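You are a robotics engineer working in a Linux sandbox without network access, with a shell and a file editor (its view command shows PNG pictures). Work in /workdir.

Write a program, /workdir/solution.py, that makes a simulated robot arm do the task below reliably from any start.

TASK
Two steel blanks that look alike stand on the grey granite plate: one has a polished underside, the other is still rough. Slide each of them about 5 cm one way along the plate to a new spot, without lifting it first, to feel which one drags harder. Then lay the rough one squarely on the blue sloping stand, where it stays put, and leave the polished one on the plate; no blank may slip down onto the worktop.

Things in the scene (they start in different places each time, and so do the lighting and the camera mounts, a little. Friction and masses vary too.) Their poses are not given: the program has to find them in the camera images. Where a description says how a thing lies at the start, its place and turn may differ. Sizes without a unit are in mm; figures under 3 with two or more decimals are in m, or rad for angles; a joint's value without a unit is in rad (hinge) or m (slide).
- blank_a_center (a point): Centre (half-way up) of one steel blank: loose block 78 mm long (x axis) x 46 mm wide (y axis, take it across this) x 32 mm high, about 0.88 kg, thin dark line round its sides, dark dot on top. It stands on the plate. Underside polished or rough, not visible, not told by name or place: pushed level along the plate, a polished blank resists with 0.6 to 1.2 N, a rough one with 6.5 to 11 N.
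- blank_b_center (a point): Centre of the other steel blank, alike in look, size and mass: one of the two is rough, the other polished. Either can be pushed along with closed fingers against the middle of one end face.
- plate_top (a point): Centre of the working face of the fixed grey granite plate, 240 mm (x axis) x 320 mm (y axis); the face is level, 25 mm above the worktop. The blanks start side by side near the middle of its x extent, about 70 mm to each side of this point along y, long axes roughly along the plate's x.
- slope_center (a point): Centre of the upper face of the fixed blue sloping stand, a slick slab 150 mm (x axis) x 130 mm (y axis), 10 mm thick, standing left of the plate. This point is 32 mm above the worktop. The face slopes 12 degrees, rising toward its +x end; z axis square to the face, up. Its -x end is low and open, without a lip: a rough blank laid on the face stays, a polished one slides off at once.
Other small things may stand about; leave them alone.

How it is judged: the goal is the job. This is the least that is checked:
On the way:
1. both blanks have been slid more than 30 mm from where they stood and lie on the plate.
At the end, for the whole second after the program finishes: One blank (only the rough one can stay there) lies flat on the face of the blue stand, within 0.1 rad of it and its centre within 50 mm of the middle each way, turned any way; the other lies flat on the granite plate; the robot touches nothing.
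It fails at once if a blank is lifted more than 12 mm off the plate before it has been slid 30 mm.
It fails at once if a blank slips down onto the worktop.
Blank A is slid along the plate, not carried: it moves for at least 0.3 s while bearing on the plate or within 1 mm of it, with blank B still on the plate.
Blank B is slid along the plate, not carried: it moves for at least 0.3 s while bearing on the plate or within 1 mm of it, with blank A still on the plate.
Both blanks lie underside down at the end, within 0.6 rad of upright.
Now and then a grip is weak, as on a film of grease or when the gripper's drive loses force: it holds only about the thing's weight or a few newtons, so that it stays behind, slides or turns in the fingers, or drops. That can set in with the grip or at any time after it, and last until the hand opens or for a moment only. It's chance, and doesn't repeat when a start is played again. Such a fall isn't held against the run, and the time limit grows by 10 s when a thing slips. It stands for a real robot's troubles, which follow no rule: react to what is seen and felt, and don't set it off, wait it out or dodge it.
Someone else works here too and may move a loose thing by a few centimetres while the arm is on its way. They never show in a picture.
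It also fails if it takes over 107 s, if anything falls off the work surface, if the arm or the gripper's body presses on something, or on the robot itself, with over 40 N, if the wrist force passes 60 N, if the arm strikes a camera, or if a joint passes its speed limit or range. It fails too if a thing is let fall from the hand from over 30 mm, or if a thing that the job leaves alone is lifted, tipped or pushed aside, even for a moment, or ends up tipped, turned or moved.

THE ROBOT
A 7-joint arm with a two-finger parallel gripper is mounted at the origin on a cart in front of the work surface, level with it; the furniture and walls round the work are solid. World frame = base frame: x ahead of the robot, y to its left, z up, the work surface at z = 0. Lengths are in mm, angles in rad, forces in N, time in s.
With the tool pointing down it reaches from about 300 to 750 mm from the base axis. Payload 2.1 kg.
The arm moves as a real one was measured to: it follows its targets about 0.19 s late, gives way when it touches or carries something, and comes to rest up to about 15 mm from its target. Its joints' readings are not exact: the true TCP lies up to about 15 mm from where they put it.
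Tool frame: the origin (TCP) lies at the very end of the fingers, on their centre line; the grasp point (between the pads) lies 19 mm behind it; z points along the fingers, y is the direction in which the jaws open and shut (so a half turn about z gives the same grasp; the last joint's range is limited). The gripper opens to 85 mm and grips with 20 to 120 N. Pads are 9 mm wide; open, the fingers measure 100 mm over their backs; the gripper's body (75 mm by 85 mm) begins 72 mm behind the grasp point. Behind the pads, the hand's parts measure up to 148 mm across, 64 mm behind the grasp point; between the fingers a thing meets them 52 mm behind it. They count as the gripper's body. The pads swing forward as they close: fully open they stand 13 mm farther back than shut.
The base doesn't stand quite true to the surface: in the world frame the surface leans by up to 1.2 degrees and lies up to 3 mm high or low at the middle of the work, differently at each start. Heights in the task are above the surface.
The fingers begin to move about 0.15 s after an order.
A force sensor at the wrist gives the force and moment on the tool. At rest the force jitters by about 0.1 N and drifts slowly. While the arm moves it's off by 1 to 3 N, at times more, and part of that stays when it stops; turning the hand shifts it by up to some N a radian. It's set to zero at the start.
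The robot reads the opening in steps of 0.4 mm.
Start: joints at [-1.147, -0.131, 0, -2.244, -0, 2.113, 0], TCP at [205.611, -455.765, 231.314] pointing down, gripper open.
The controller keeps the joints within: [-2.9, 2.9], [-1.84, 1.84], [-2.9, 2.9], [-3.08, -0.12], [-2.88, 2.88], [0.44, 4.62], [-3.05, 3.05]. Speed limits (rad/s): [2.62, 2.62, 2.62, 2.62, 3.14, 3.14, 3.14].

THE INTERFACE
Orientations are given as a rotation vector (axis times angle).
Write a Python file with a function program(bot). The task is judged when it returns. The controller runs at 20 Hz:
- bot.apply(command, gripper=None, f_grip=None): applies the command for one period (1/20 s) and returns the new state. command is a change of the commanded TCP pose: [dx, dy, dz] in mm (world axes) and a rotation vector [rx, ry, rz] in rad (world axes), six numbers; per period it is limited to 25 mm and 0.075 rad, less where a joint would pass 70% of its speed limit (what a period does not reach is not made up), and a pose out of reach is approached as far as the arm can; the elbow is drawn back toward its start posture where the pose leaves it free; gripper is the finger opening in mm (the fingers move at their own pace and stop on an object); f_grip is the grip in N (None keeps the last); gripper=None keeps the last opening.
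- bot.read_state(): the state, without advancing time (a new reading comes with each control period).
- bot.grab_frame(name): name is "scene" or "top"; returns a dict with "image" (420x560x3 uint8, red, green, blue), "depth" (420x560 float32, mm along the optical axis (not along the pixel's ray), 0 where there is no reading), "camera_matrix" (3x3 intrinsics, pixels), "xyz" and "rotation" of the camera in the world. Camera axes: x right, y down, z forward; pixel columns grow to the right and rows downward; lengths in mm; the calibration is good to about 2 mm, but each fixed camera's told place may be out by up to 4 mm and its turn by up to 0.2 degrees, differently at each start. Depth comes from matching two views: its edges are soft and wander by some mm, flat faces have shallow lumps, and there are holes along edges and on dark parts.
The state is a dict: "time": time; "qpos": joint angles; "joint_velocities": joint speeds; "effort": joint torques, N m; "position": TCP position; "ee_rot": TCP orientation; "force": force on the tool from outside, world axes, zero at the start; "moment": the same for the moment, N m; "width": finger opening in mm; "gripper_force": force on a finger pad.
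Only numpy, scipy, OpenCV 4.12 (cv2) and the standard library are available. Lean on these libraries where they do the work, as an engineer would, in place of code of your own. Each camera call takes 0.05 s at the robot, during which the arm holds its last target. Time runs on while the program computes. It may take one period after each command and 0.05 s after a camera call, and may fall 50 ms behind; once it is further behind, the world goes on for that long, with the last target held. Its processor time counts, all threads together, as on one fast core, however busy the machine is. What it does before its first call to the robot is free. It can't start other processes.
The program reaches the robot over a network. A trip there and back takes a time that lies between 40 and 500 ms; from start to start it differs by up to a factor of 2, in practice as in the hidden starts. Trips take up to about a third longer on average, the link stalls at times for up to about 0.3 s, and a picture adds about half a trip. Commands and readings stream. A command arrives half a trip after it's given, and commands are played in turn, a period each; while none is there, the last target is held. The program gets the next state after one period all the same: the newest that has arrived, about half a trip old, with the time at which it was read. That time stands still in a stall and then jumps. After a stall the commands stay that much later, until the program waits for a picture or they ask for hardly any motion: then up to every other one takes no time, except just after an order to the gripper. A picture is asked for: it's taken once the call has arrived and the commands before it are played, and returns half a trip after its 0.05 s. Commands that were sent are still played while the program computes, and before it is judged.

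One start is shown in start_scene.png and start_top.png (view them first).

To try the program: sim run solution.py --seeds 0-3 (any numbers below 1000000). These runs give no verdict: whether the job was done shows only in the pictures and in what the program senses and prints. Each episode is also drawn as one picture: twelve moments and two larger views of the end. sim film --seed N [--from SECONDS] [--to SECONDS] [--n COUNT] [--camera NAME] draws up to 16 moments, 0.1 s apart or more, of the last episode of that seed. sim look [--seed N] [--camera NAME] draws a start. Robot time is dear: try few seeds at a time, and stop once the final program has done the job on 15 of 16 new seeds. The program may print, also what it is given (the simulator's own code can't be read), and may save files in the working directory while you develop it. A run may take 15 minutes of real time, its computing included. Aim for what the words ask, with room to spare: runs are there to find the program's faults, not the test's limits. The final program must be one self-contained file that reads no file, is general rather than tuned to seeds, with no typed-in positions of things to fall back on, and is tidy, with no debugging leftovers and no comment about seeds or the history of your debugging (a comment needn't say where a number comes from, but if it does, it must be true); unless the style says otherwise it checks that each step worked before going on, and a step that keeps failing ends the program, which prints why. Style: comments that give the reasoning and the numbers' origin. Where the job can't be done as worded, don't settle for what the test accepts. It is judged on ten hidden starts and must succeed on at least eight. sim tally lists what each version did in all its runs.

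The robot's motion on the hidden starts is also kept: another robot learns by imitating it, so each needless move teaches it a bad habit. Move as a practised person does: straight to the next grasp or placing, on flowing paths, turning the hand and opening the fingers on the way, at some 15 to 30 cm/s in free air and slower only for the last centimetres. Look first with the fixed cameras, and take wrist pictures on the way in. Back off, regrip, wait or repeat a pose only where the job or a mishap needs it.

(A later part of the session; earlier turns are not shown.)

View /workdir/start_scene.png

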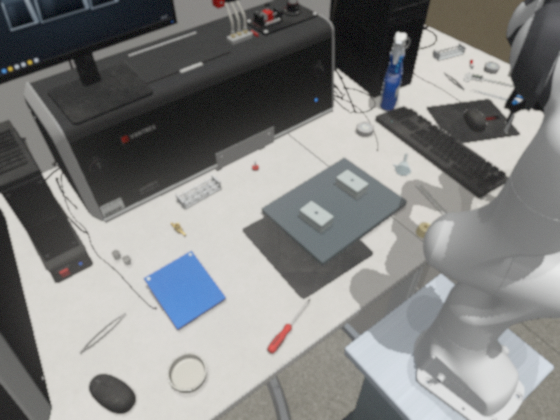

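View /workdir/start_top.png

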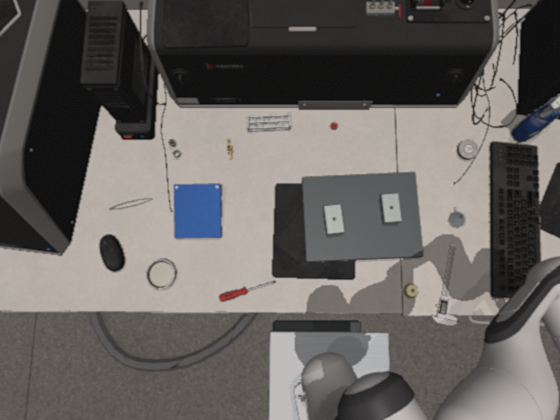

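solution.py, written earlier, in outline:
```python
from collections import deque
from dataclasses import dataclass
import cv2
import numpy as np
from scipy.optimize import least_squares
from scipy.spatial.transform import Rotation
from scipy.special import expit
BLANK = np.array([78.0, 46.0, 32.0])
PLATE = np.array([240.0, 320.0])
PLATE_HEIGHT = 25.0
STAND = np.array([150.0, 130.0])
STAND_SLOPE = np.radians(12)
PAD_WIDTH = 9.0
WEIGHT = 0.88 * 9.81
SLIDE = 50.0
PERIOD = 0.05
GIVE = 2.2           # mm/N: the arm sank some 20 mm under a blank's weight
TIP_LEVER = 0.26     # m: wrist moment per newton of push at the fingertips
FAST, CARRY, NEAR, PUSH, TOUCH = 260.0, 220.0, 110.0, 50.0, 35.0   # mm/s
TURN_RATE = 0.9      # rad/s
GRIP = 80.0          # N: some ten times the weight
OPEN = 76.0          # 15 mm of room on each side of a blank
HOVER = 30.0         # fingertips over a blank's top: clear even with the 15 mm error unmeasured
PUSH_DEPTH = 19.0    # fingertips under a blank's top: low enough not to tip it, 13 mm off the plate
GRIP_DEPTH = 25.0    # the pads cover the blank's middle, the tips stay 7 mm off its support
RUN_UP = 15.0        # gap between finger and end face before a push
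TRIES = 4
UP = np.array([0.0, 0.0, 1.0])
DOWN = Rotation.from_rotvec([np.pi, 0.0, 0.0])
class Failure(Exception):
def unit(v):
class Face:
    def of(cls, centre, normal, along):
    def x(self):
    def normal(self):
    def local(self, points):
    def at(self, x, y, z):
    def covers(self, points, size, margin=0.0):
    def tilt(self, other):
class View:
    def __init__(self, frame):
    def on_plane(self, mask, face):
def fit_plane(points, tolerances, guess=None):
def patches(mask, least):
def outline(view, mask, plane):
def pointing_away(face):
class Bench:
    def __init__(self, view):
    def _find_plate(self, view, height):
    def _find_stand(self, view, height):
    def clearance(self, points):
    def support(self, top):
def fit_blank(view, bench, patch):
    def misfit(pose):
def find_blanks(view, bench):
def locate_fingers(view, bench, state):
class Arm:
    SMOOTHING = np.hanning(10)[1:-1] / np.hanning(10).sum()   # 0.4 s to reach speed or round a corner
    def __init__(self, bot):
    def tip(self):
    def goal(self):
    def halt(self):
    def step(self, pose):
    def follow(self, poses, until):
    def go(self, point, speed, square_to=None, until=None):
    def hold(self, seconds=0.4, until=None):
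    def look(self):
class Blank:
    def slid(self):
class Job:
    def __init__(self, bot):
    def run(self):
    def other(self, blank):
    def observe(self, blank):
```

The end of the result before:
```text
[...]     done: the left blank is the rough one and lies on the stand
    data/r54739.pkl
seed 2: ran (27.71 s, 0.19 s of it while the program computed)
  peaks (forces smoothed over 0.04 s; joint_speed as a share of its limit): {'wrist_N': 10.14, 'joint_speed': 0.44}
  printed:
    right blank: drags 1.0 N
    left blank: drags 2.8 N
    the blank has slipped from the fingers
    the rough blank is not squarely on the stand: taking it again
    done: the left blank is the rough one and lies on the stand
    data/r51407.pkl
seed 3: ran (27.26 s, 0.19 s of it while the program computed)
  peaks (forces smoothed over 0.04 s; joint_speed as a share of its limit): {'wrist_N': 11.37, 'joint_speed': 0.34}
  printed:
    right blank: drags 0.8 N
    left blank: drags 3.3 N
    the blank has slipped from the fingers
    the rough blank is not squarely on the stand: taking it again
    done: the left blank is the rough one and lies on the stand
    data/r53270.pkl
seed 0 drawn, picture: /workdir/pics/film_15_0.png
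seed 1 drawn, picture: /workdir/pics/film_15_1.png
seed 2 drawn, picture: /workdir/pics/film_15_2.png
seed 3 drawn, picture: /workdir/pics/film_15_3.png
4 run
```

View /workdir/pics/film_15_2.png

```bash
cd /workdir; cat > p7.py <<'E'
import pickle,glob,time,sys
from solution import *
np.set_printoptions(precision=1,suppress=True,linewidth=200)
log,fr=pickle.load(open(sys.argv[1],'rb'));b=Bench(View(fr[0][0]))
t0,t1,k=[float(x) for x in sys.argv[2:5]]
print('stand',b.plate.local(b.stand.centre))
for f,s,i in fr:
    v=View(f);print('%.1f'%s['time'],locate_fingers(v,b,s) if s['width']<2 else '',b.plate.local(s['position']),[(str((b.stand if b.support(x) is b.stand else b.plate).local(x.centre)),'%.1f'%np.degrees(np.arctan2(x.x[1],x.x[0])),'%.2f'%x.tilt(b.plate)) for x in find_blanks(v,b)])
for p,g,s,tag in log[::int(k)]:
    if t0<s['time']<t1: print('%.2f'%s['time'],tag,g,b.plate.local(p),b.plate.local(s['position']),s['force'],s['moment']*10,'%.1f %.1f'%(s['width'],s['gripper_force']))
E
python3 p7.py data/r51407.pkl 0 30 3; python3 p7.py data/r53270.pkl 13 19 2
```

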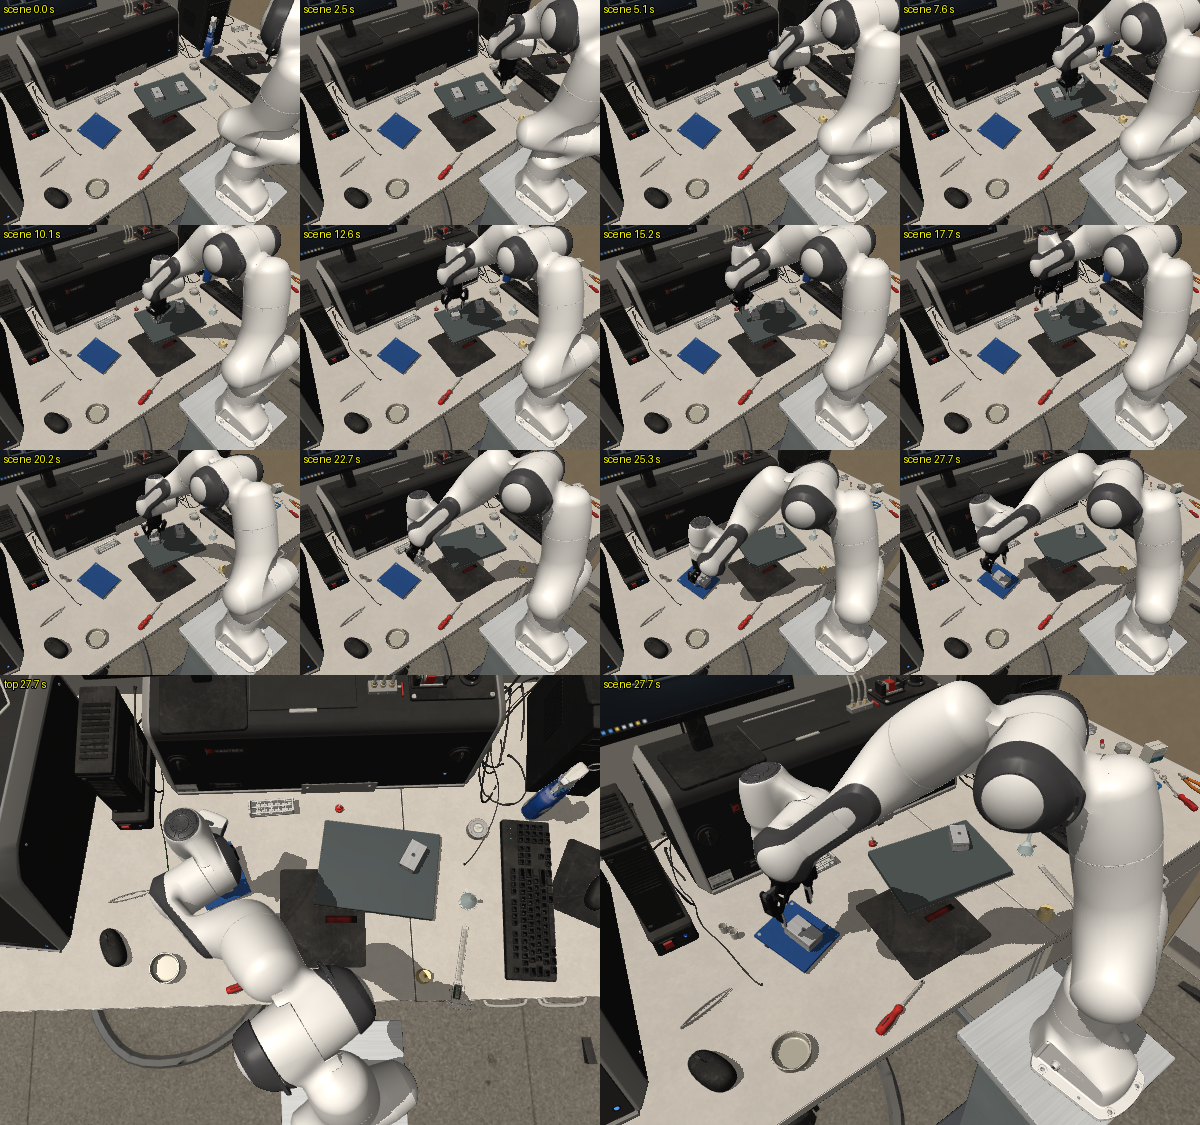

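```text
stand [-78.6 425.3   7.3]
0.4  [-285.  -391.7  224. ] [('[ 2.7 75.4 30.4]', '-16.5', '0.00'), ('[ -9.4 -66.6  30.9]', '-20.8', '0.00')]
3.0 [-9.5  8.6  0.8] [-79.6 -92.3  62.1] [('[ 2.5 76.4 31.4]', '-17.8', '0.00'), ('[-10.5 -65.5  32.8]', '-22.7', '0.00')]
7.3 [-0.5  8.4 -1.4] [-46.   35.2  58.2] [('[ 3.5 75.5 31.6]', '-19.2', '0.00')]
11.7  [59.9 56.9 66. ] [('[ 42.  -85.6  30.8]', '-30.8', '0.00'), ('[50.6 67.8 30.7]', '-18.4', '0.00')]
16.6  [ 27.7 149.5 153.1] [('[ 41.6 -84.9  32. ]', '-30.8', '0.00'), ('[53.8 69.5 31.1]', '-14.7', '0.00')]
18.1  [54.2 56.6 58.9] [('[ 42.9 -85.1  30.5]', '-32.3', '0.00'), ('[55.  70.7 29.8]', '-16.7', '0.00')]
26.2  [-74.6 410.7  90.4] [('[-11.6  -2.5  31.8]', '16.4', '0.21'), ('[ 42.6 -86.   31.5]', '-30.9', '0.00')]
0.50 slide 0.0 [-284.8 -391.4  223.9] [-285.  -391.7  224. ] [-0.1 -0.1 -0.1] [-0.1 -0.  -0. ] 85.5 0.0
0.65 slide 0.0 [-278.5 -382.6  219. ] [-285.  -391.7  224. ] [ 0.  -0.1 -0. ] [-0.   0.1  0.1] 85.5 0.0
0.80 slide 0.0 [-260.5 -357.5  205. ] [-285.  -391.7  224. ] [-0.  -0.1  0. ] [0.  0.  0.1] 85.5 0.0
0.95 slide 0.0 [-239.6 -328.2  188.7] [-284.9 -391.6  224. ] [-0.  -0.1  0.1] [-0.  0.  0.] 85.5 0.0
1.11 slide 0.0 [-218.7 -299.   172.4] [-282.5 -389.6  223.6] [-0.7 -1.   0.6] [-0.7  0.4  0. ] 63.4 0.0
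1.26 slide 0.0 [-197.8 -269.7  156. ] [-272.4 -377.3  217.1] [-0.9 -1.5 -0.1] [-0.6  0.4  0. ] 40.6 0.0
1.38 slide 0.0 [-176.9 -240.4  139.7] [-257.6 -360.   206.2] [-0.3 -1.6 -0.7] [-0.6  0.2  0.1] 23.2 0.0
1.55 slide 0.0 [-155.9 -211.1  123.4] [-231.7 -326.   185.8] [ 0.5  0.2 -1. ] [-0.1 -0.4  0.1] 0.0 0.0
1.68 slide 0.0 [-135.  -181.9  107.1] [-214.  -299.8  172.2] [ 0.5  0.1 -0.6] [ 0.  -0.4  0. ] 0.0 0.0
1.86 slide 0.0 [-114.1 -152.6   90.8] [-190.3 -262.4  154.7] [ 0.3 -0.2 -0.4] [ 0.2 -0.1  0.1] 0.0 0.0
2.01 find 0.0 [ -93.4 -123.6   74.6] [-170.8 -232.9  140. ] [-1.3  0.6 -0.7] [ 0.3 -0.1  0.1] 0.0 0.0
2.16 find 0.0 [ -78.7 -103.1   63.2] [-150.6 -203.2  124.5] [ 0.1  0.3 -0. ] [0.2 0.  0. ] 0.0 0.0
2.31 find 0.0 [-75.7 -98.9  60.9] [-130.4 -172.6  108.2] [ 0.9  0.3 -0.1] [-0.  -0.1 -0. ] 0.0 0.0
3.06 descend 0.0 [-75.4 -98.3  60.6] [-79.1 -94.3  62.5] [-0.2 -0.3  0.1] [-0.4  0.2  0. ] 0.0 0.0
3.22 descend 0.0 [-72.2 -91.6  57.8] [-78.8 -95.2  62.8] [ 0.1 -0.1  0.1] [-0.2  0.1  0.1] 0.0 0.0
3.36 descend 0.0 [-66.2 -78.9  52.4] [-78.8 -95.2  62.8] [ 0.2 -0.1  0.1] [-0.2  0.3 -0. ] 0.0 0.0
3.50 descend 0.0 [-60.1 -66.1  46.6] [-78.8 -95.2  62.8] [ 0.2 -0.2  0.2] [-0.2  0.3 -0. ] 0.0 0.0
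3.67 descend 0.0 [-56.9 -59.4  38.6] [-78.3 -93.   62.3] [-0.3 -0.8  0.3] [-0.5  0.4 -0. ] 0.0 0.0
3.81 descend 0.0 [-56.6 -58.8  28.5] [-74.9 -85.1  60.1] [-0.6  0.3  0.6] [-0.6  0.4  0. ] 0.0 0.0
3.98 slide 0.0 [-56.2 -58.9  18.7] [-68.5 -69.4  54.5] [ 0.2  0.7 -0. ] [-0.   0.1 -0.1] 0.0 0.0
4.11 slide 0.0 [-52.6 -59.8  13.5] [-63.8 -58.5  48.6] [0.2 0.5 0.3] [ 0.3 -0.1  0. ] 0.0 0.0
4.24 slide 0.0 [-45.6 -61.4  13. ] [-61.6 -53.9  40.9] [0.3 0.4 0.2] [ 0.2 -0.1  0. ] 0.0 0.0
4.42 slide 0.0 [-38.4 -63.2  13. ] [-61.5 -55.1  28.8] [-0.6 -0.1 -0.1] [-0.2  0.2 -0.1] 0.0 0.0
4.57 slide 0.0 [-31.1 -64.9  13. ] [-60.9 -56.7  19.8] [ 0.3  0.4 -0.4] [-0.3  0.4 -0. ] 0.0 0.0
4.72 slide 0.0 [-23.8 -66.7  13. ] [-56.5 -57.7  16.2] [ 0.3 -0.1  0.2] [-0.2  0.4 -0. ] 0.0 0.0
4.84 slide 0.0 [-16.5 -68.5  13. ] [-49.4 -58.9  16.4] [ 0.2  0.7 -0.1] [-0.2  0.3 -0. ] 0.0 0.0
4.98 slide 0.0 [ -9.2 -70.2  13. ] [-42.1 -60.2  16.5] [-0.4  0.2 -1.1] [0.1 0.9 0.1] 0.0 0.0
5.17 slide 0.0 [ -1.9 -72.   13. ] [-31.7 -62.4  16.3] [-0.7  0.2 -0.1] [0.6 2.  0.1] -0.0 0.3
5.31 slide 0.0 [  4.7 -73.5  13. ] [-24.4 -64.2  16.2] [-0.8  0.8 -0.4] [0.9 2.4 0. ] -0.0 0.4
5.45 slide 0.0 [  7.5 -74.2  13. ] [-17.6 -66.   16. ] [-0.8  0.3 -0. ] [1.  2.4 0. ] -0.0 0.4
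5.62 slide 0.0 [  6.9 -74.1  13.3] [-10.1 -67.9  15.9] [-0.8  0.5  0.3] [1.  2.5 0. ] -0.0 0.4
5.77 slide 0.0 [  0.7 -72.6  18.6] [ -3.1 -69.7  15.9] [-0.5  0.   0.6] [1.  2.4 0.1] -0.0 0.4
5.88 slide 0.0 [ -5.5 -70.8  35.5] [  1.7 -70.9  15.9] [-0.4 -0.1  0.4] [0.9 2.  0.1] -0.0 0.4
6.05 slide 0.0 [-12.  -59.9  51.5] [  6.5 -72.3  15.2] [-0.7  0.6  0.4] [ 0.9  1.8 -0. ] -0.0 0.3
6.22 slide 0.0 [-24.8 -30.   56.6] [  7.  -72.6  14.7] [-0.   0.2 -0.1] [0.3 0.9 0.1] -0.0 0.1
6.36 find 0.0 [-39.1   4.4  58.7] [  6.4 -72.6  16.1] [-0.2  0.3 -1.1] [ 0.1  0.4 -0. ] 0.0 0.0
6.52 find 0.0 [-49.2  28.7  60.3] [  5.1 -71.7  28.3] [ 0.4 -1.  -0.5] [-0.6  0.3  0. ] 0.0 0.0
6.67 find 0.0 [-51.2  33.7  60.6] [  1.3 -60.8  44.5] [-0.3 -2.  -0.1] [-1.3  0.2 -0. ] 0.0 0.0
7.44 descend 0.0 [-51.2  34.4  60.3] [-46.1  33.7  58.2] [ 0.1 -0.1  0.1] [-0.1  0.1 -0.1] 0.0 0.0
7.62 descend 0.0 [-50.6  41.8  57.5] [-46.2  33.1  58.2] [-0.1  0.1 -0.2] [0.1 0.1 0.1] 0.0 0.0
7.74 descend 0.0 [-49.5  55.9  52.2] [-46.2  33.1  58.2] [-0.2  0.1 -0.2] [ 0.   0.1 -0. ] 0.0 0.0
7.93 descend 0.0 [-48.4  70.   46.4] [-46.2  33.2  58.2] [-0.2  0.  -0.1] [ 0.1  0.1 -0. ] 0.0 0.0
8.03 descend 0.0 [-47.8  77.4  38.5] [-46.4  33.5  58.1] [-0.  0. -0.] [-0.1  0.1  0. ] 0.0 0.0
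8.24 descend 0.0 [-47.7  78.1  28.4] [-47.6  41.7  57.2] [-0.2 -0.2 -0.2] [-0.5  0.1  0. ] 0.0 0.0
8.38 slide 0.0 [-47.4  78.   18.6] [-48.   55.5  55.2] [0.3 0.1 0.3] [0.1 0.2 0.1] 0.0 0.0
8.48 slide 0.0 [-43.7  77.4  13.4] [-48.1  66.1  52.1] [ 0.7 -0.   0.2] [ 0.4  0.  -0. ] 0.0 0.0
8.68 slide 0.0 [-36.6  76.1  12.9] [-48.4  78.8  41.6] [0.3 0.9 0.1] [0.6 0.1 0. ] 0.0 0.0
8.82 slide 0.0 [-29.3  74.8  12.9] [-48.1  79.2  32.4] [ 0.2 -0.1  0. ] [ 0.1  0.1 -0. ] 0.0 0.0
8.98 slide 0.0 [-21.9  73.5  12.9] [-48.2  77.2  21.1] [-0.1 -0.1  0. ] [-0.1  0.1 -0. ] 0.0 0.0
9.12 slide 0.0 [-14.5  72.2  12.9] [-47.6  75.9  15.5] [-0.1 -0.3 -0.6] [0.  0.4 0. ] 0.0 0.0
9.28 slide 0.0 [-7.1 70.9 12.9] [-40.5  74.9  15.5] [ 0.1 -0.2 -0.1] [ 0.   0.3 -0. ] 0.0 0.0
9.38 slide 0.0 [ 0.3 69.6 12.9] [-34.2  74.3  16.4] [-0.4  0.2  0.3] [ 0.   0.1 -0.1] 0.0 0.0
9.55 slide 0.0 [ 7.7 68.3 12.9] [-27.4  74.2  16.3] [-2.4  1.   1. ] [2.3 7.1 0.1] 0.0 1.3
9.73 slide 0.0 [14.9 67.  12.9] [-19.6  73.1  16.3] [-2.5  0.7  1. ] [2.5 7.6 0.1] -0.0 1.4
9.87 slide 0.0 [19.6 66.1 12.9] [-13.2  71.8  16.3] [-2.7  1.1  0.9] [2.5 7.5 0.2] -0.0 1.4
10.03 slide 0.0 [20.4 66.  12.9] [-5.2 70.4 16.3] [-2.8  1.5  1.9] [2.4 7.5 0.1] -0.0 1.4
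10.18 slide 0.0 [16.3 66.7 14.3] [ 1.2 69.3 16.3] [-3.1  0.6  1.1] [2.5 7.6 0.1] -0.0 1.4
10.32 slide 0.0 [ 7.5 68.3 23.2] [ 7.5 68.1 16.3] [-2.2  0.7  1.1] [2.5 7.5 0.2] -0.0 1.4
10.48 hover_over 76.0 [ 4.8 68.8 42. ] [13.4 66.9 16.2] [-2.8  0.9  1.6] [2.5 7.3 0.1] -0.0 1.4
10.62 hover_over 76.0 [20.6 66.  55.5] [15.5 66.6 16.2] [-2.4  0.8  2.1] [2.2 7.6 0.1] -0.0 1.4
10.78 find 76.0 [48.4 61.  60.4] [15.5 66.7 16.2] [-1.8 -0.1  1.3] [-0.8  5.7 -0.1] 0.0 0.9
10.93 find 76.0 [58.8 59.2 61.9] [15.6 67.4 18.2] [-0.  -0.1 -1. ] [0.1 0.4 0. ] 0.0 0.0
11.72 descend 76.0 [59.1 59.1 61.7] [59.9 56.9 63.9] [0.5 0.3 0.1] [0.2 0.4 0. ] 76.0 0.0
11.83 descend 76.0 [58.5 59.4 56.2] [59.7 56.9 61.9] [0.3 0.  0.1] [0.1 0.5 0. ] 76.0 0.0
12.00 descend 76.0 [57.2 60.  42.7] [60.1 56.9 62. ] [0.3 0.1 0.3] [0.1 0.4 0.1] 76.0 0.0
12.12 descend 76.0 [56.9 60.2 31.3] [60.5 57.  62.3] [ 0.3  0.  -0.1] [0.1 0.4 0. ] 76.0 0.0
12.26 descend 76.0 [56.9 60.2 21.2] [60.4 56.9 62.2] [ 0.2 -0.  -0. ] [0.2 0.5 0. ] 76.0 0.0
12.47 pick 76.0 [56.9 60.2 11.6] [57.8 57.2 55.9] [ 0.  -0.5  0.4] [0.1 0.2 0. ] 76.0 0.0
12.62 pick 76.0 [56.9 60.2  6.6] [54.1 57.8 44.2] [ 0.  -0.5  0.4] [ 0.1  0.3 -0. ] 76.0 0.0
12.77 pick 76.0 [56.9 60.2  6.1] [53.3 58.5 31.8] [0.3 0.3 0.1] [ 0.1  0.1 -0. ] 76.0 0.0
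12.87 pick 0.0 [56.9 60.2  6.1] [53.2 58.7 24.4] [-0.   0.9  0.2] [0.1 0.1 0. ] 76.0 0.0
13.06 pick 0.0 [56.9 60.2  6.1] [52.8 58.7 12.7] [ 0.4  0.  -0.2] [0.  0.1 0. ] 76.0 0.0
13.19 pick 0.0 [56.9 60.2  6.1] [52.4 58.6  8.4] [-0.  -0.2 -0.5] [0.  0.1 0.1] 76.0 0.0
13.33 pick 0.0 [56.9 60.2  6.1] [52.4 58.6  7.7] [ 0.   0.1 -0.1] [ 0.  -0.1 -0. ] 70.1 0.0
13.51 pick 0.0 [56.9 60.2  6.1] [53.1 57.6  8.3] [-9.8  2.9 16.1] [10.8 29.8  0.6] 44.5 51.2
13.63 carry 0.0 [56.9 60.2  9.1] [53.4 57.9  8.7] [-0.4  0.1  1.8] [-1.1  3.4 -0.1] 43.3 85.4
13.81 carry 0.0 [57.  60.4 23.9] [53.5 57.9  8.7] [0.1 0.  0.6] [-0.8  0.3 -0.6] 43.3 84.8
13.93 carry 0.0 [57.1 60.7 44.9] [53.4 57.8  8.6] [ 0.4 -0.  -0.7] [-0.9 -0.2 -0.5] 44.1 60.9
14.11 carry 0.0 [57.1 61.3 65.8] [53.4 57.8  8.6] [ 0.4 -0.  -0.4] [-0.8 -0.1 -0.2] 44.1 60.0
14.24 carry 0.0 [53.6 70.7 80.5] [53.6 57.9  8.7] [-0.9  0.1 -3.2] [-0.7  3.1 -0.3] 44.1 59.7
14.41 carry 0.0 [43.5 97.  83.2] [55.6 57.8 13. ] [-0.7 -0.5 -5.1] [-2.1  2.8 -0. ] 44.1 52.9
14.56 carry 0.0 [ 31.8 127.7  82.8] [58.7 57.1 29.8] [-0.9 -0.2 -4.3] [-2.8  1.8 -0.1] 43.7 40.9
14.68 let_go 76.0 [ 24.  148.1  82.5] [61.8 57.6 51. ] [ 0.3 -0.4  0.2] [-0.5  0.1 -0. ] 25.6 0.0
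14.84 let_go 76.0 [ 24.  148.1  82.5] [65.2 68.4 76.5] [ 0.5 -1.1  0.9] [-1.2  0.  -0.1] 0.0 0.0
15.00 let_go 76.0 [ 24.  148.1  82.5] [55.1 97.9 83.9] [-0.6 -0.7  0.6] [-0.4  0.7 -0. ] 0.0 0.0
15.14 let_go 76.0 [ 24.  148.1  82.7] [ 41.7 131.6  81.5] [0.2 1.  0.7] [0.7 0.6 0.1] 0.0 0.0
15.30 let_go 76.0 [ 23.7 148.   87.9] [ 29.6 154.2  78.7] [-0.7  2.   0.1] [1.3 1.4 0.1] 13.4 0.0
15.42 let_go 76.0 [ 22.8 147.8 103. ] [ 27.3 154.5  78.9] [0.2 0.4 0.3] [0.1 1.2 0.1] 30.7 0.0
15.57 let_go 76.0 [ 22.2 147.7 123.1] [ 27.9 150.8  79.9] [-0.2  0.3  0.5] [-0.3  0.8 -0. ] 53.6 0.0
15.74 find 76.0 [ 22.1 147.9 144.3] [ 28.5 149.1  80.4] [-0.1  0.2 -0.2] [-0.1  1.  -0.1] 76.0 0.0
15.89 find 76.0 [ 22.1 148.  152.2] [ 30.1 149.1  84.6] [ 0.3  0.4 -0.3] [-0.1  1.1  0. ] 76.0 0.0
16.67 hover_over 76.0 [ 22.2 147.8 152.2] [ 27.2 149.2 152.9] [-0.   0.2 -0.3] [ 0.1  0.5 -0. ] 76.0 0.0
16.79 hover_over 76.0 [ 25.7 140.  144. ] [ 27.1 148.9 152.9] [-0.  -0.1 -0.2] [0.1 0.6 0.1] 76.0 0.0
16.97 hover_over 76.0 [ 35.4 117.9 120.6] [ 27.1 148.8 152.9] [-0.  -0.1 -0.2] [ 0.1  0.4 -0. ] 76.0 0.0
17.11 hover_over 76.0 [46.9 92.1 93.3] [ 27.1 148.8 152.8] [-0.1  0.1 -0.2] [ 0.2  0.5 -0. ] 76.0 0.0
17.25 find 76.0 [56.6 69.9 69.9] [ 27.2 148.4 152.8] [-0.   0.3 -0.2] [ 0.4  0.5 -0. ] 76.0 0.0
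17.40 find 76.0 [60.1 62.2 61.7] [ 27.4 143.3 149.7] [-0.   1.4  0.8] [ 1.   0.3 -0. ] 76.0 0.0
18.20 descend 76.0 [60.2 61.9 61.3] [55.2 56.9 59.7] [0.3 0.1 0.4] [ 0.1 -0.   0. ] 76.0 0.0
18.37 descend 76.0 [60.4 62.2 57. ] [57.6 57.4 61.6] [0.  0.3 0.3] [ 0.1  0.1 -0.1] 76.0 0.0
18.51 descend 76.0 [61.1 62.8 45.2] [57.8 57.4 61.8] [-0.2  0.4 -0.2] [0.1 0.2 0. ] 76.0 0.0
18.65 descend 76.0 [61.4 63.1 33.7] [57.8 57.4 61.8] [-0.1  0.4 -0. ] [ 0.1  0.1 -0.1] 76.0 0.0
18.81 descend 76.0 [61.4 63.1 23.6] [57.7 57.6 61.7] [0.  0.4 0.4] [ 0.   0.  -0.1] 76.0 0.0
18.97 pick 76.0 [61.4 63.1 13.6] [57.5 58.1 57.3] [0.  0.6 0.1] [ 0.1  0.1 -0. ] 76.0 0.0
18.97 pick 76.0 [61.4 63.1  6.6] [57.5 58.1 57.3] [0.  0.6 0.1] [ 0.1  0.1 -0. ] 76.0 0.0
19.27 pick 76.0 [61.4 63.1  5.1] [58.  58.1 33.9] [ 0.  -0.4 -0.1] [0.1 0.  0. ] 76.0 0.0
19.42 pick 0.0 [61.4 63.1  5.1] [57.3 58.1 25.2] [-0.1 -0.1 -0.9] [0.1 0.1 0. ] 76.0 0.0
19.55 pick 0.0 [61.4 63.1  5.1] [57.6 58.2 21.4] [-0.   0.2  0. ] [ 0.   0.  -0.1] 76.0 0.0
19.72 pick 0.0 [61.4 63.1  5.1] [57.9 58.6 14.4] [-0.  -0.4  0. ] [ 0.1  0.  -0. ] 76.0 0.0
19.84 pick 0.0 [61.4 63.1  5.1] [57.4 58.7  9.3] [-0.2 -0.2 -0.2] [ 0.  0. -0.] 76.0 0.0
20.02 pick 0.0 [61.4 63.1  5.1] [57.1 58.8  7. ] [ 0.   0.3 -0.5] [0.1 0.1 0. ] 69.0 0.0
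20.18 pick 0.0 [61.4 63.1  5.1] [57.4 58.5  7.3] [-5.5  4.2 20.5] [17.8 14.4  0.4] 45.3 25.9
20.32 carry 0.0 [61.4 63.1  6.1] [58.1 58.9  7.9] [-1.1  0.3  1.6] [-0.7  4.3  0.1] 43.7 85.8
20.46 carry 0.0 [61.4 63.2 16.9] [58.1 58.9  7.9] [-1.1  0.1  1.7] [-1.4  4.4  0. ] 43.7 85.8
20.62 carry 0.0 [61.5 63.5 37.5] [58.1 58.9  7.9] [-1.1 -0.1  1.6] [-1.7  4.4 -0. ] 43.7 85.8
20.78 carry 0.0 [61.6 63.9 59. ] [58.1 58.9  7.9] [-1.2 -0.1  1.4] [-1.8  4.6  0. ] 43.7 85.8
20.91 carry 0.0 [59.9 68.5 77.5] [58.2 58.9  8.1] [-1.3 -0.2 -2.4] [-1.9  4.4  0.1] 43.7 85.5
21.07 carry 0.0 [51.5 89.8 83.7] [58.8 59.4  9. ] [-0.2  0.7 -9.6] [-0.1  0.3  0. ] 43.7 84.6
21.22 carry 0.0 [ 39.4 119.9  83.5] [60.5 60.7 18.8] [-0.7  1.2 -9.8] [0.  0.3 0. ] 43.7 84.6
21.37 carry 0.0 [ 27.3 150.3  83.1] [62.7 62.4 40. ] [ 0.1 -0.1 -8.3] [-1.3 -0.1  0. ] 43.7 84.7
21.52 carry 0.0 [ 15.2 180.6  82.7] [64.3 73.4 61.2] [ 1.7 -1.6 -7.1] [-3.8 -2.9 -0.2] 43.7 84.7
21.67 carry 0.0 [  3.1 211.   82.3] [55.4 98.6 68. ] [-0.3 -0.9 -6.8] [-2.4  0.4  0. ] 43.7 84.8
21.83 carry 0.0 [ -9.1 241.4  81.9] [ 38.1 137.2  65.6] [ 0.6 -0.  -8.7] [0.9 1.5 0.1] 43.7 84.9
21.96 carry 0.0 [-21.2 271.8  81.5] [ 27.3 160.9  62.9] [-0.2 -0.5 -8.5] [-0.8  1.6 -0. ] 43.7 84.7
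22.12 carry 0.0 [-33.3 302.1  81.1] [ 14.2 191.1  61.2] [ 0.2 -0.4 -7.9] [-1.8  2.1 -0. ] 43.7 84.7
22.27 carry 0.0 [-45.5 332.5  80.7] [  1.5 220.7  61.1] [-0.4 -0.6 -7.9] [-1.7  2.7  0. ] 43.7 84.7
22.38 carry 0.0 [-56.9 361.   79.4] [ -7.4 241.2  61.3] [ 0.9 -0.3 -7.8] [-1.6  3.3  0. ] 43.7 84.7
22.56 carry 0.0 [-65.4 382.3  74.1] [-23.9 278.3  61.3] [ 0.3  0.  -8.6] [-1.8  4.1 -0. ] 43.7 84.7
22.73 set_down 0.0 [-72.4 399.5  66.8] [-38.5 311.1  60.9] [-0.4  0.6 -8.2] [-2.3  4.8  0.1] 43.7 84.7
22.88 set_down 0.0 [-76.7 412.   58.9] [-52.3 341.5  60.8] [-0.8  0.4 -8.3] [-2.2  5.4  0.1] 43.7 84.7
23.02 set_down 0.0 [-76.1 415.5  50. ] [-64.5 365.1  61.2] [-0.8  0.4 -7.8] [-1.9  6.1  0.3] 43.7 84.7
23.16 set_down 0.0 [-74.5 416.5  41.3] [-74.7 381.9  60.1] [ 0.1  0.7 -7.4] [-2.2  6.1  0.3] 43.7 84.7
23.32 set_down 0.0 [-73.9 416.8  34.8] [-85.7 397.4  53.5] [-0.4  1.1 -8.2] [-2.1  6.6  0.2] 43.7 84.7
23.48 set_down 0.0 [-73.9 416.7  29.4] [-91.6 406.   44.5] [-0.6  1.4 -8.1] [-1.7  7.2  0.4] 43.7 84.7
23.61 set_down 0.0 [-73.9 416.7  24.1] [-91.4 408.5  36.1] [ 0.1  1.  -8.3] [-2.2  6.6  0.3] 43.7 84.7
23.77 set_down 0.0 [-74.  416.6  18.8] [-87.6 407.6  26.3] [ 0.4  0.6 -8.2] [-3.1  5.8 -0.1] 43.7 84.7
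23.93 set_down 0.0 [-74.  416.5  15. ] [-85.6 406.9  19.2] [-0.1  0.  -8.8] [-3.1  6.   0. ] 43.7 84.7
24.06 set_down 0.0 [-74.  416.5  14.3] [-85.3 407.   14.4] [-0.1  0.2 -8.2] [-2.9  6.1  0.1] 43.7 84.7
24.22 let_go 76.0 [-74.  416.5  14.3] [-84.5 407.9  12.9] [-1.  -0.1 -4.5] [-3.9  6.9 -0.2] 43.7 85.2
24.38 let_go 76.0 [-74.  416.5  14.3] [-83.9 408.3  12.7] [-3.  -1.2 -1.9] [-5.3  9.2 -0.5] 43.7 85.5
24.52 let_go 76.0 [-74.  416.5  14.3] [-83.5 408.5  12.6] [-3.7 -1.3 -0.9] [-5.5  9.9 -0.5] 43.7 85.5
24.68 let_go 76.0 [-74.1 416.4  15.1] [-83.3 408.5  12.5] [-2.1 -1.1 -1.9] [-5.   7.2  0. ] 44.1 64.1
24.82 let_go 76.0 [-75.7 415.5  23.7] [-79.6 410.9  14.1] [-0.5  0.5  0.1] [-1.   2.8 -0. ] 64.6 0.0
24.97 let_go 76.0 [-78.4 413.7  40.1] [-76.7 412.1  16.2] [-0.   0.5 -0. ] [-1.   2.8 -0. ] 76.0 0.0
25.06 let_go 76.0 [-79.9 412.9  59.2] [-76.1 412.2  16.6] [-0.2  0.3 -0.1] [-1.   2.9  0. ] 76.0 0.0
25.26 find 76.0 [-80.  413.1  77. ] [-75.9 412.4  16.7] [-0.1  0.2 -0.5] [-1.   3.1  0.1] 76.0 0.0
25.41 find 76.0 [-79.9 413.2  83.3] [-74.4 414.1  20.2] [-0.6  0.8 -0.6] [-1.1  3.2 -0. ] 76.0 0.0
stand [ 11.3 461.1   7. ]
0.4  [-326.9 -313.2  213.6] [('[-17.4  68.2  32. ]', '4.1', '0.00'), ('[ 10.4 -78.   30.3]', '-8.1', '0.00')]
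2.9 [-8.6 11.1 14.4] [ -57.1 -103.3   61.4] [('[-18.1  67.9  32.7]', '6.0', '0.00'), ('[  9.9 -77.5  29.8]', '-6.2', '0.00')]
7.3 [4.1 6.4 6.1] [-62.6   7.6  46.3] [('[-15.9  68.1  31.8]', '2.9', '0.00')]
11.7  [37.1 59.3 53.8] [('[32.3 70.4 30.9]', '3.9', '0.00'), ('[ 67.4 -88.2  31.3]', '-9.4', '0.00')]
16.6  [ 33.3 152.4 140. ] [('[33.4 74.8 31. ]', '2.4', '0.00'), ('[ 66.6 -88.4  31.5]', '-7.5', '0.00')]
18.0  [30.  62.6 48.2] [('[32.9 75.1 30.9]', '3.8', '0.00'), ('[ 68.1 -87.7  31. ]', '-8.5', '0.00')]
25.7  [ 11.9 449.5  76. ] [('[ -8.7 -14.8  31.3]', '-12.1', '0.21'), ('[ 66.3 -87.3  31.3]', '-7.9', '0.00')]
13.11 pick 0.0 [34.  61.5 -4.4] [29.4 62.9  0.2] [-0.6 -0.3 -0.7] [ 0.   0.6 -0. ] 76.0 0.0
13.19 pick 0.0 [34.  61.5 -4.4] [29.1 62.9 -2.1] [-0.3 -0.1 -0.9] [ 0.   0.6 -0. ] 76.0 0.0
13.31 pick 0.0 [34.  61.5 -4.4] [29.  62.9 -2.9] [-0.6 -0.1 -0.6] [ 0.1  0.7 -0. ] 73.7 0.0
13.41 pick 0.0 [34.  61.5 -4.4] [29.5 62.8 -2.6] [-0.3 -0.3 -0.6] [ 0.1  0.6 -0. ] 58.7 0.0
13.51 pick 0.0 [34.  61.5 -4.4] [31.  59.8 -1.2] [-9.5  4.5 18.3] [13.7 28.5  0.2] 44.5 50.6
13.61 carry 0.0 [34.  61.5 -3.4] [31.5 60.  -0.8] [-1.3 -1.4  1.6] [-6.4  4.  -0.7] 43.3 86.0
13.71 carry 0.0 [34.1 61.5  2.4] [31.5 60.  -0.9] [-0.6 -0.4  0.5] [-2.4  1.3 -0.7] 43.3 85.7
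13.80 carry 0.0 [34.4 61.5 14.3] [31.4 60.  -1. ] [-0.7 -1.8 -0.8] [-7.6  1.1 -0.5] 44.9 37.0
13.91 carry 0.0 [34.7 61.5 28.9] [31.4 60.  -1.1] [-0.  -0.9 -0.3] [-4.5 -0.3 -0.6] 44.9 31.5
14.00 carry 0.0 [35.  61.5 43.7] [31.4 60.  -1.1] [-0.2 -0.7 -0.2] [-4.  -0.4 -0.6] 44.9 31.4
14.11 carry 0.0 [35.2 63.1 57.5] [31.4 60.  -1.1] [-0.5 -0.6 -0.5] [-3.8  0.7 -0.6] 44.9 31.4
14.20 carry 0.0 [34.8 71.7 66.5] [31.5 60.  -1. ] [-1.8 -0.4 -1.8] [-3.2  4.4 -0.7] 44.9 31.3
14.29 carry 0.0 [33.6 89.4 69.5] [32.1 59.9 -0.2] [-1.3 -0.1 -3.9] [-2.   3.7 -0.6] 44.9 30.6
14.41 carry 0.0 [ 32.  111.2  69.8] [34.6 59.8  6.4] [-0.7 -0.1 -3.7] [-0.9  1.8 -0.5] 44.9 25.7
14.51 carry 0.0 [ 30.3 133.3  69.8] [37.3 59.7 19. ] [-0.9  0.6 -2.7] [ 0.3  1.4 -0.3] 44.9 17.6
14.60 carry 0.0 [ 28.7 155.3  69.9] [40.  59.1 34.1] [ 0.2 -1.6 -0.4] [-2.5  0.2  0.1] 36.2 0.0
14.69 let_go 76.0 [ 28.7 155.3  69.9] [42.8 60.4 49.8] [-0.9 -1.2 -0.4] [-0.9  1.2  0. ] 14.2 0.0
14.78 let_go 76.0 [ 28.7 155.3  69.9] [45.9 67.9 62.3] [-0.1 -1.9  0.7] [-1.2  0.8 -0.1] 0.0 0.0
14.88 let_go 76.0 [ 28.7 155.3  69.9] [46.5 85.6 68.8] [-0.7 -1.3  1.1] [-0.7  0.5 -0.1] 0.0 0.0
14.98 let_go 76.0 [ 28.7 155.3  69.9] [ 42.6 110.5  69.4] [-0.2 -0.3 -0.2] [-0.   1.2  0. ] 0.0 0.0
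15.11 let_go 76.0 [ 28.7 155.3  70. ] [ 38.5 143.1  67.7] [0.1 2.  0.5] [1.6 1.2 0.1] 0.0 0.0
15.21 let_go 76.0 [ 28.6 155.4  72.4] [ 35.  159.4  66.5] [-1.5  2.1 -0.4] [2.  1.7 0.1] 9.8 0.0
15.28 let_go 76.0 [ 28.2 155.4  79.5] [ 33.3 162.9  66.2] [-0.9  1.1 -0.6] [1.3 1.6 0.1] 20.9 0.0
15.40 let_go 76.0 [ 27.6 155.5  90.3] [ 32.6 160.9  66.6] [-0.3  0.2 -0.7] [0.1 1.4 0. ] 38.6 0.0
15.50 let_go 76.0 [ 27.1 155.5 103.2] [ 32.8 158.3  67. ] [-0.  -0.  -0.3] [0.1 1.2 0. ] 53.6 0.0
15.61 find 76.0 [ 27.1 155.5 118.1] [ 32.9 157.   67.1] [-0.5  0.  -0.3] [0.1 1.3 0. ] 69.7 0.0
15.69 find 76.0 [ 27.3 155.5 131.7] [ 33.1 156.7  67.6] [ 0.  -0.  -0.6] [0.1 1.3 0. ] 76.0 0.0
15.81 find 76.0 [ 27.5 155.5 138.6] [ 34.6 156.6  70.8] [-0.3 -0.1 -1. ] [0.2 1.4 0.1] 76.0 0.0
15.91 find 76.0 [ 27.5 155.5 139.8] [ 37.1 156.4  77.3] [ 0.1 -0.  -1.1] [ 0.2  1.1 -0. ] 76.0 0.0
16.64 hover_over 76.0 [ 27.5 155.3 139.6] [ 33.1 152.5 140. ] [-0.7  0.1 -0.4] [0.3 0.7 0.1] 76.0 0.0
16.73 hover_over 76.0 [ 27.8 151.7 136. ] [ 33.  152.6 139.9] [-0.6 -0.1 -0.6] [0.4 0.7 0. ] 76.0 0.0
16.83 hover_over 76.0 [ 28.8 140.8 125.2] [ 33.  152.6 139.9] [-0.7 -0.  -0.6] [ 0.3  0.7 -0. ] 76.0 0.0
16.93 hover_over 76.0 [ 30.2 124.2 108.6] [ 33.  152.6 139.9] [-0.6  0.  -0.6] [ 0.3  0.7 -0. ] 76.0 0.0
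17.04 hover_over 76.0 [ 31.7 106.3  90.8] [ 33.  152.6 139.9] [-0.7  0.  -0.5] [0.3 0.7 0. ] 76.0 0.0
17.11 find 76.0 [33.2 88.6 73.2] [ 33.  152.4 139.9] [-0.4  0.1 -0.4] [0.5 0.8 0. ] 76.0 0.0
17.23 find 76.0 [34.4 74.3 59. ] [ 32.6 150.2 138.7] [-0.1  0.5 -0.1] [1.  0.6 0. ] 76.0 0.0
17.32 find 76.0 [35.  67.2 52. ] [ 30.9 144.4 134.2] [-0.3  0.3  0.2] [1.1 0.9 0. ] 76.0 0.0
17.43 find 76.0 [35.1 66.  50.7] [ 30.9 132.2 123.6] [-1.   0.3  0.1] [ 1.1  0.6 -0. ] 76.0 0.0
18.11 descend 76.0 [35.1 66.  50.6] [30.9 62.7 48.8] [-0.4 -0.4 -0.5] [0.3 0.4 0. ] 76.0 0.0
18.23 descend 76.0 [35.  66.  48.1] [31.9 62.6 49.5] [ 0.  -0.4 -0.1] [ 0.3  0.4 -0.1] 76.0 0.0
18.33 descend 76.0 [34.8 66.1 41.2] [32.2 62.6 49.7] [ 0.  -0.2 -0.1] [0.3 0.5 0. ] 76.0 0.0
18.40 descend 76.0 [34.6 66.2 32.1] [32.2 62.6 49.7] [-0.  -0.4 -0.2] [ 0.3  0.5 -0. ] 76.0 0.0
18.52 descend 76.0 [34.6 66.3 24.3] [32.2 62.6 49.7] [ 0.  -0.3 -0.2] [ 0.2  0.5 -0. ] 76.0 0.0
18.63 descend 76.0 [34.6 66.3 17.5] [32.2 62.6 49.7] [ 0.  -0.3 -0.3] [ 0.3  0.5 -0.1] 76.0 0.0
18.73 descend 76.0 [34.6 66.3 10.8] [32.3 62.8 49.5] [-0.2 -0.  -0. ] [0.3 0.6 0. ] 76.0 0.0
18.83 pick 76.0 [34.6 66.3  4.1] [33.2 63.1 47.2] [-0.2 -0.3  0.5] [0.2 0.6 0. ] 76.0 0.0
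18.90 pick 76.0 [34.6 66.3 -1.2] [33.7 63.3 43.7] [ 0.  -0.1  0. ] [ 0.2  0.6 -0.1] 76.0 0.0
```

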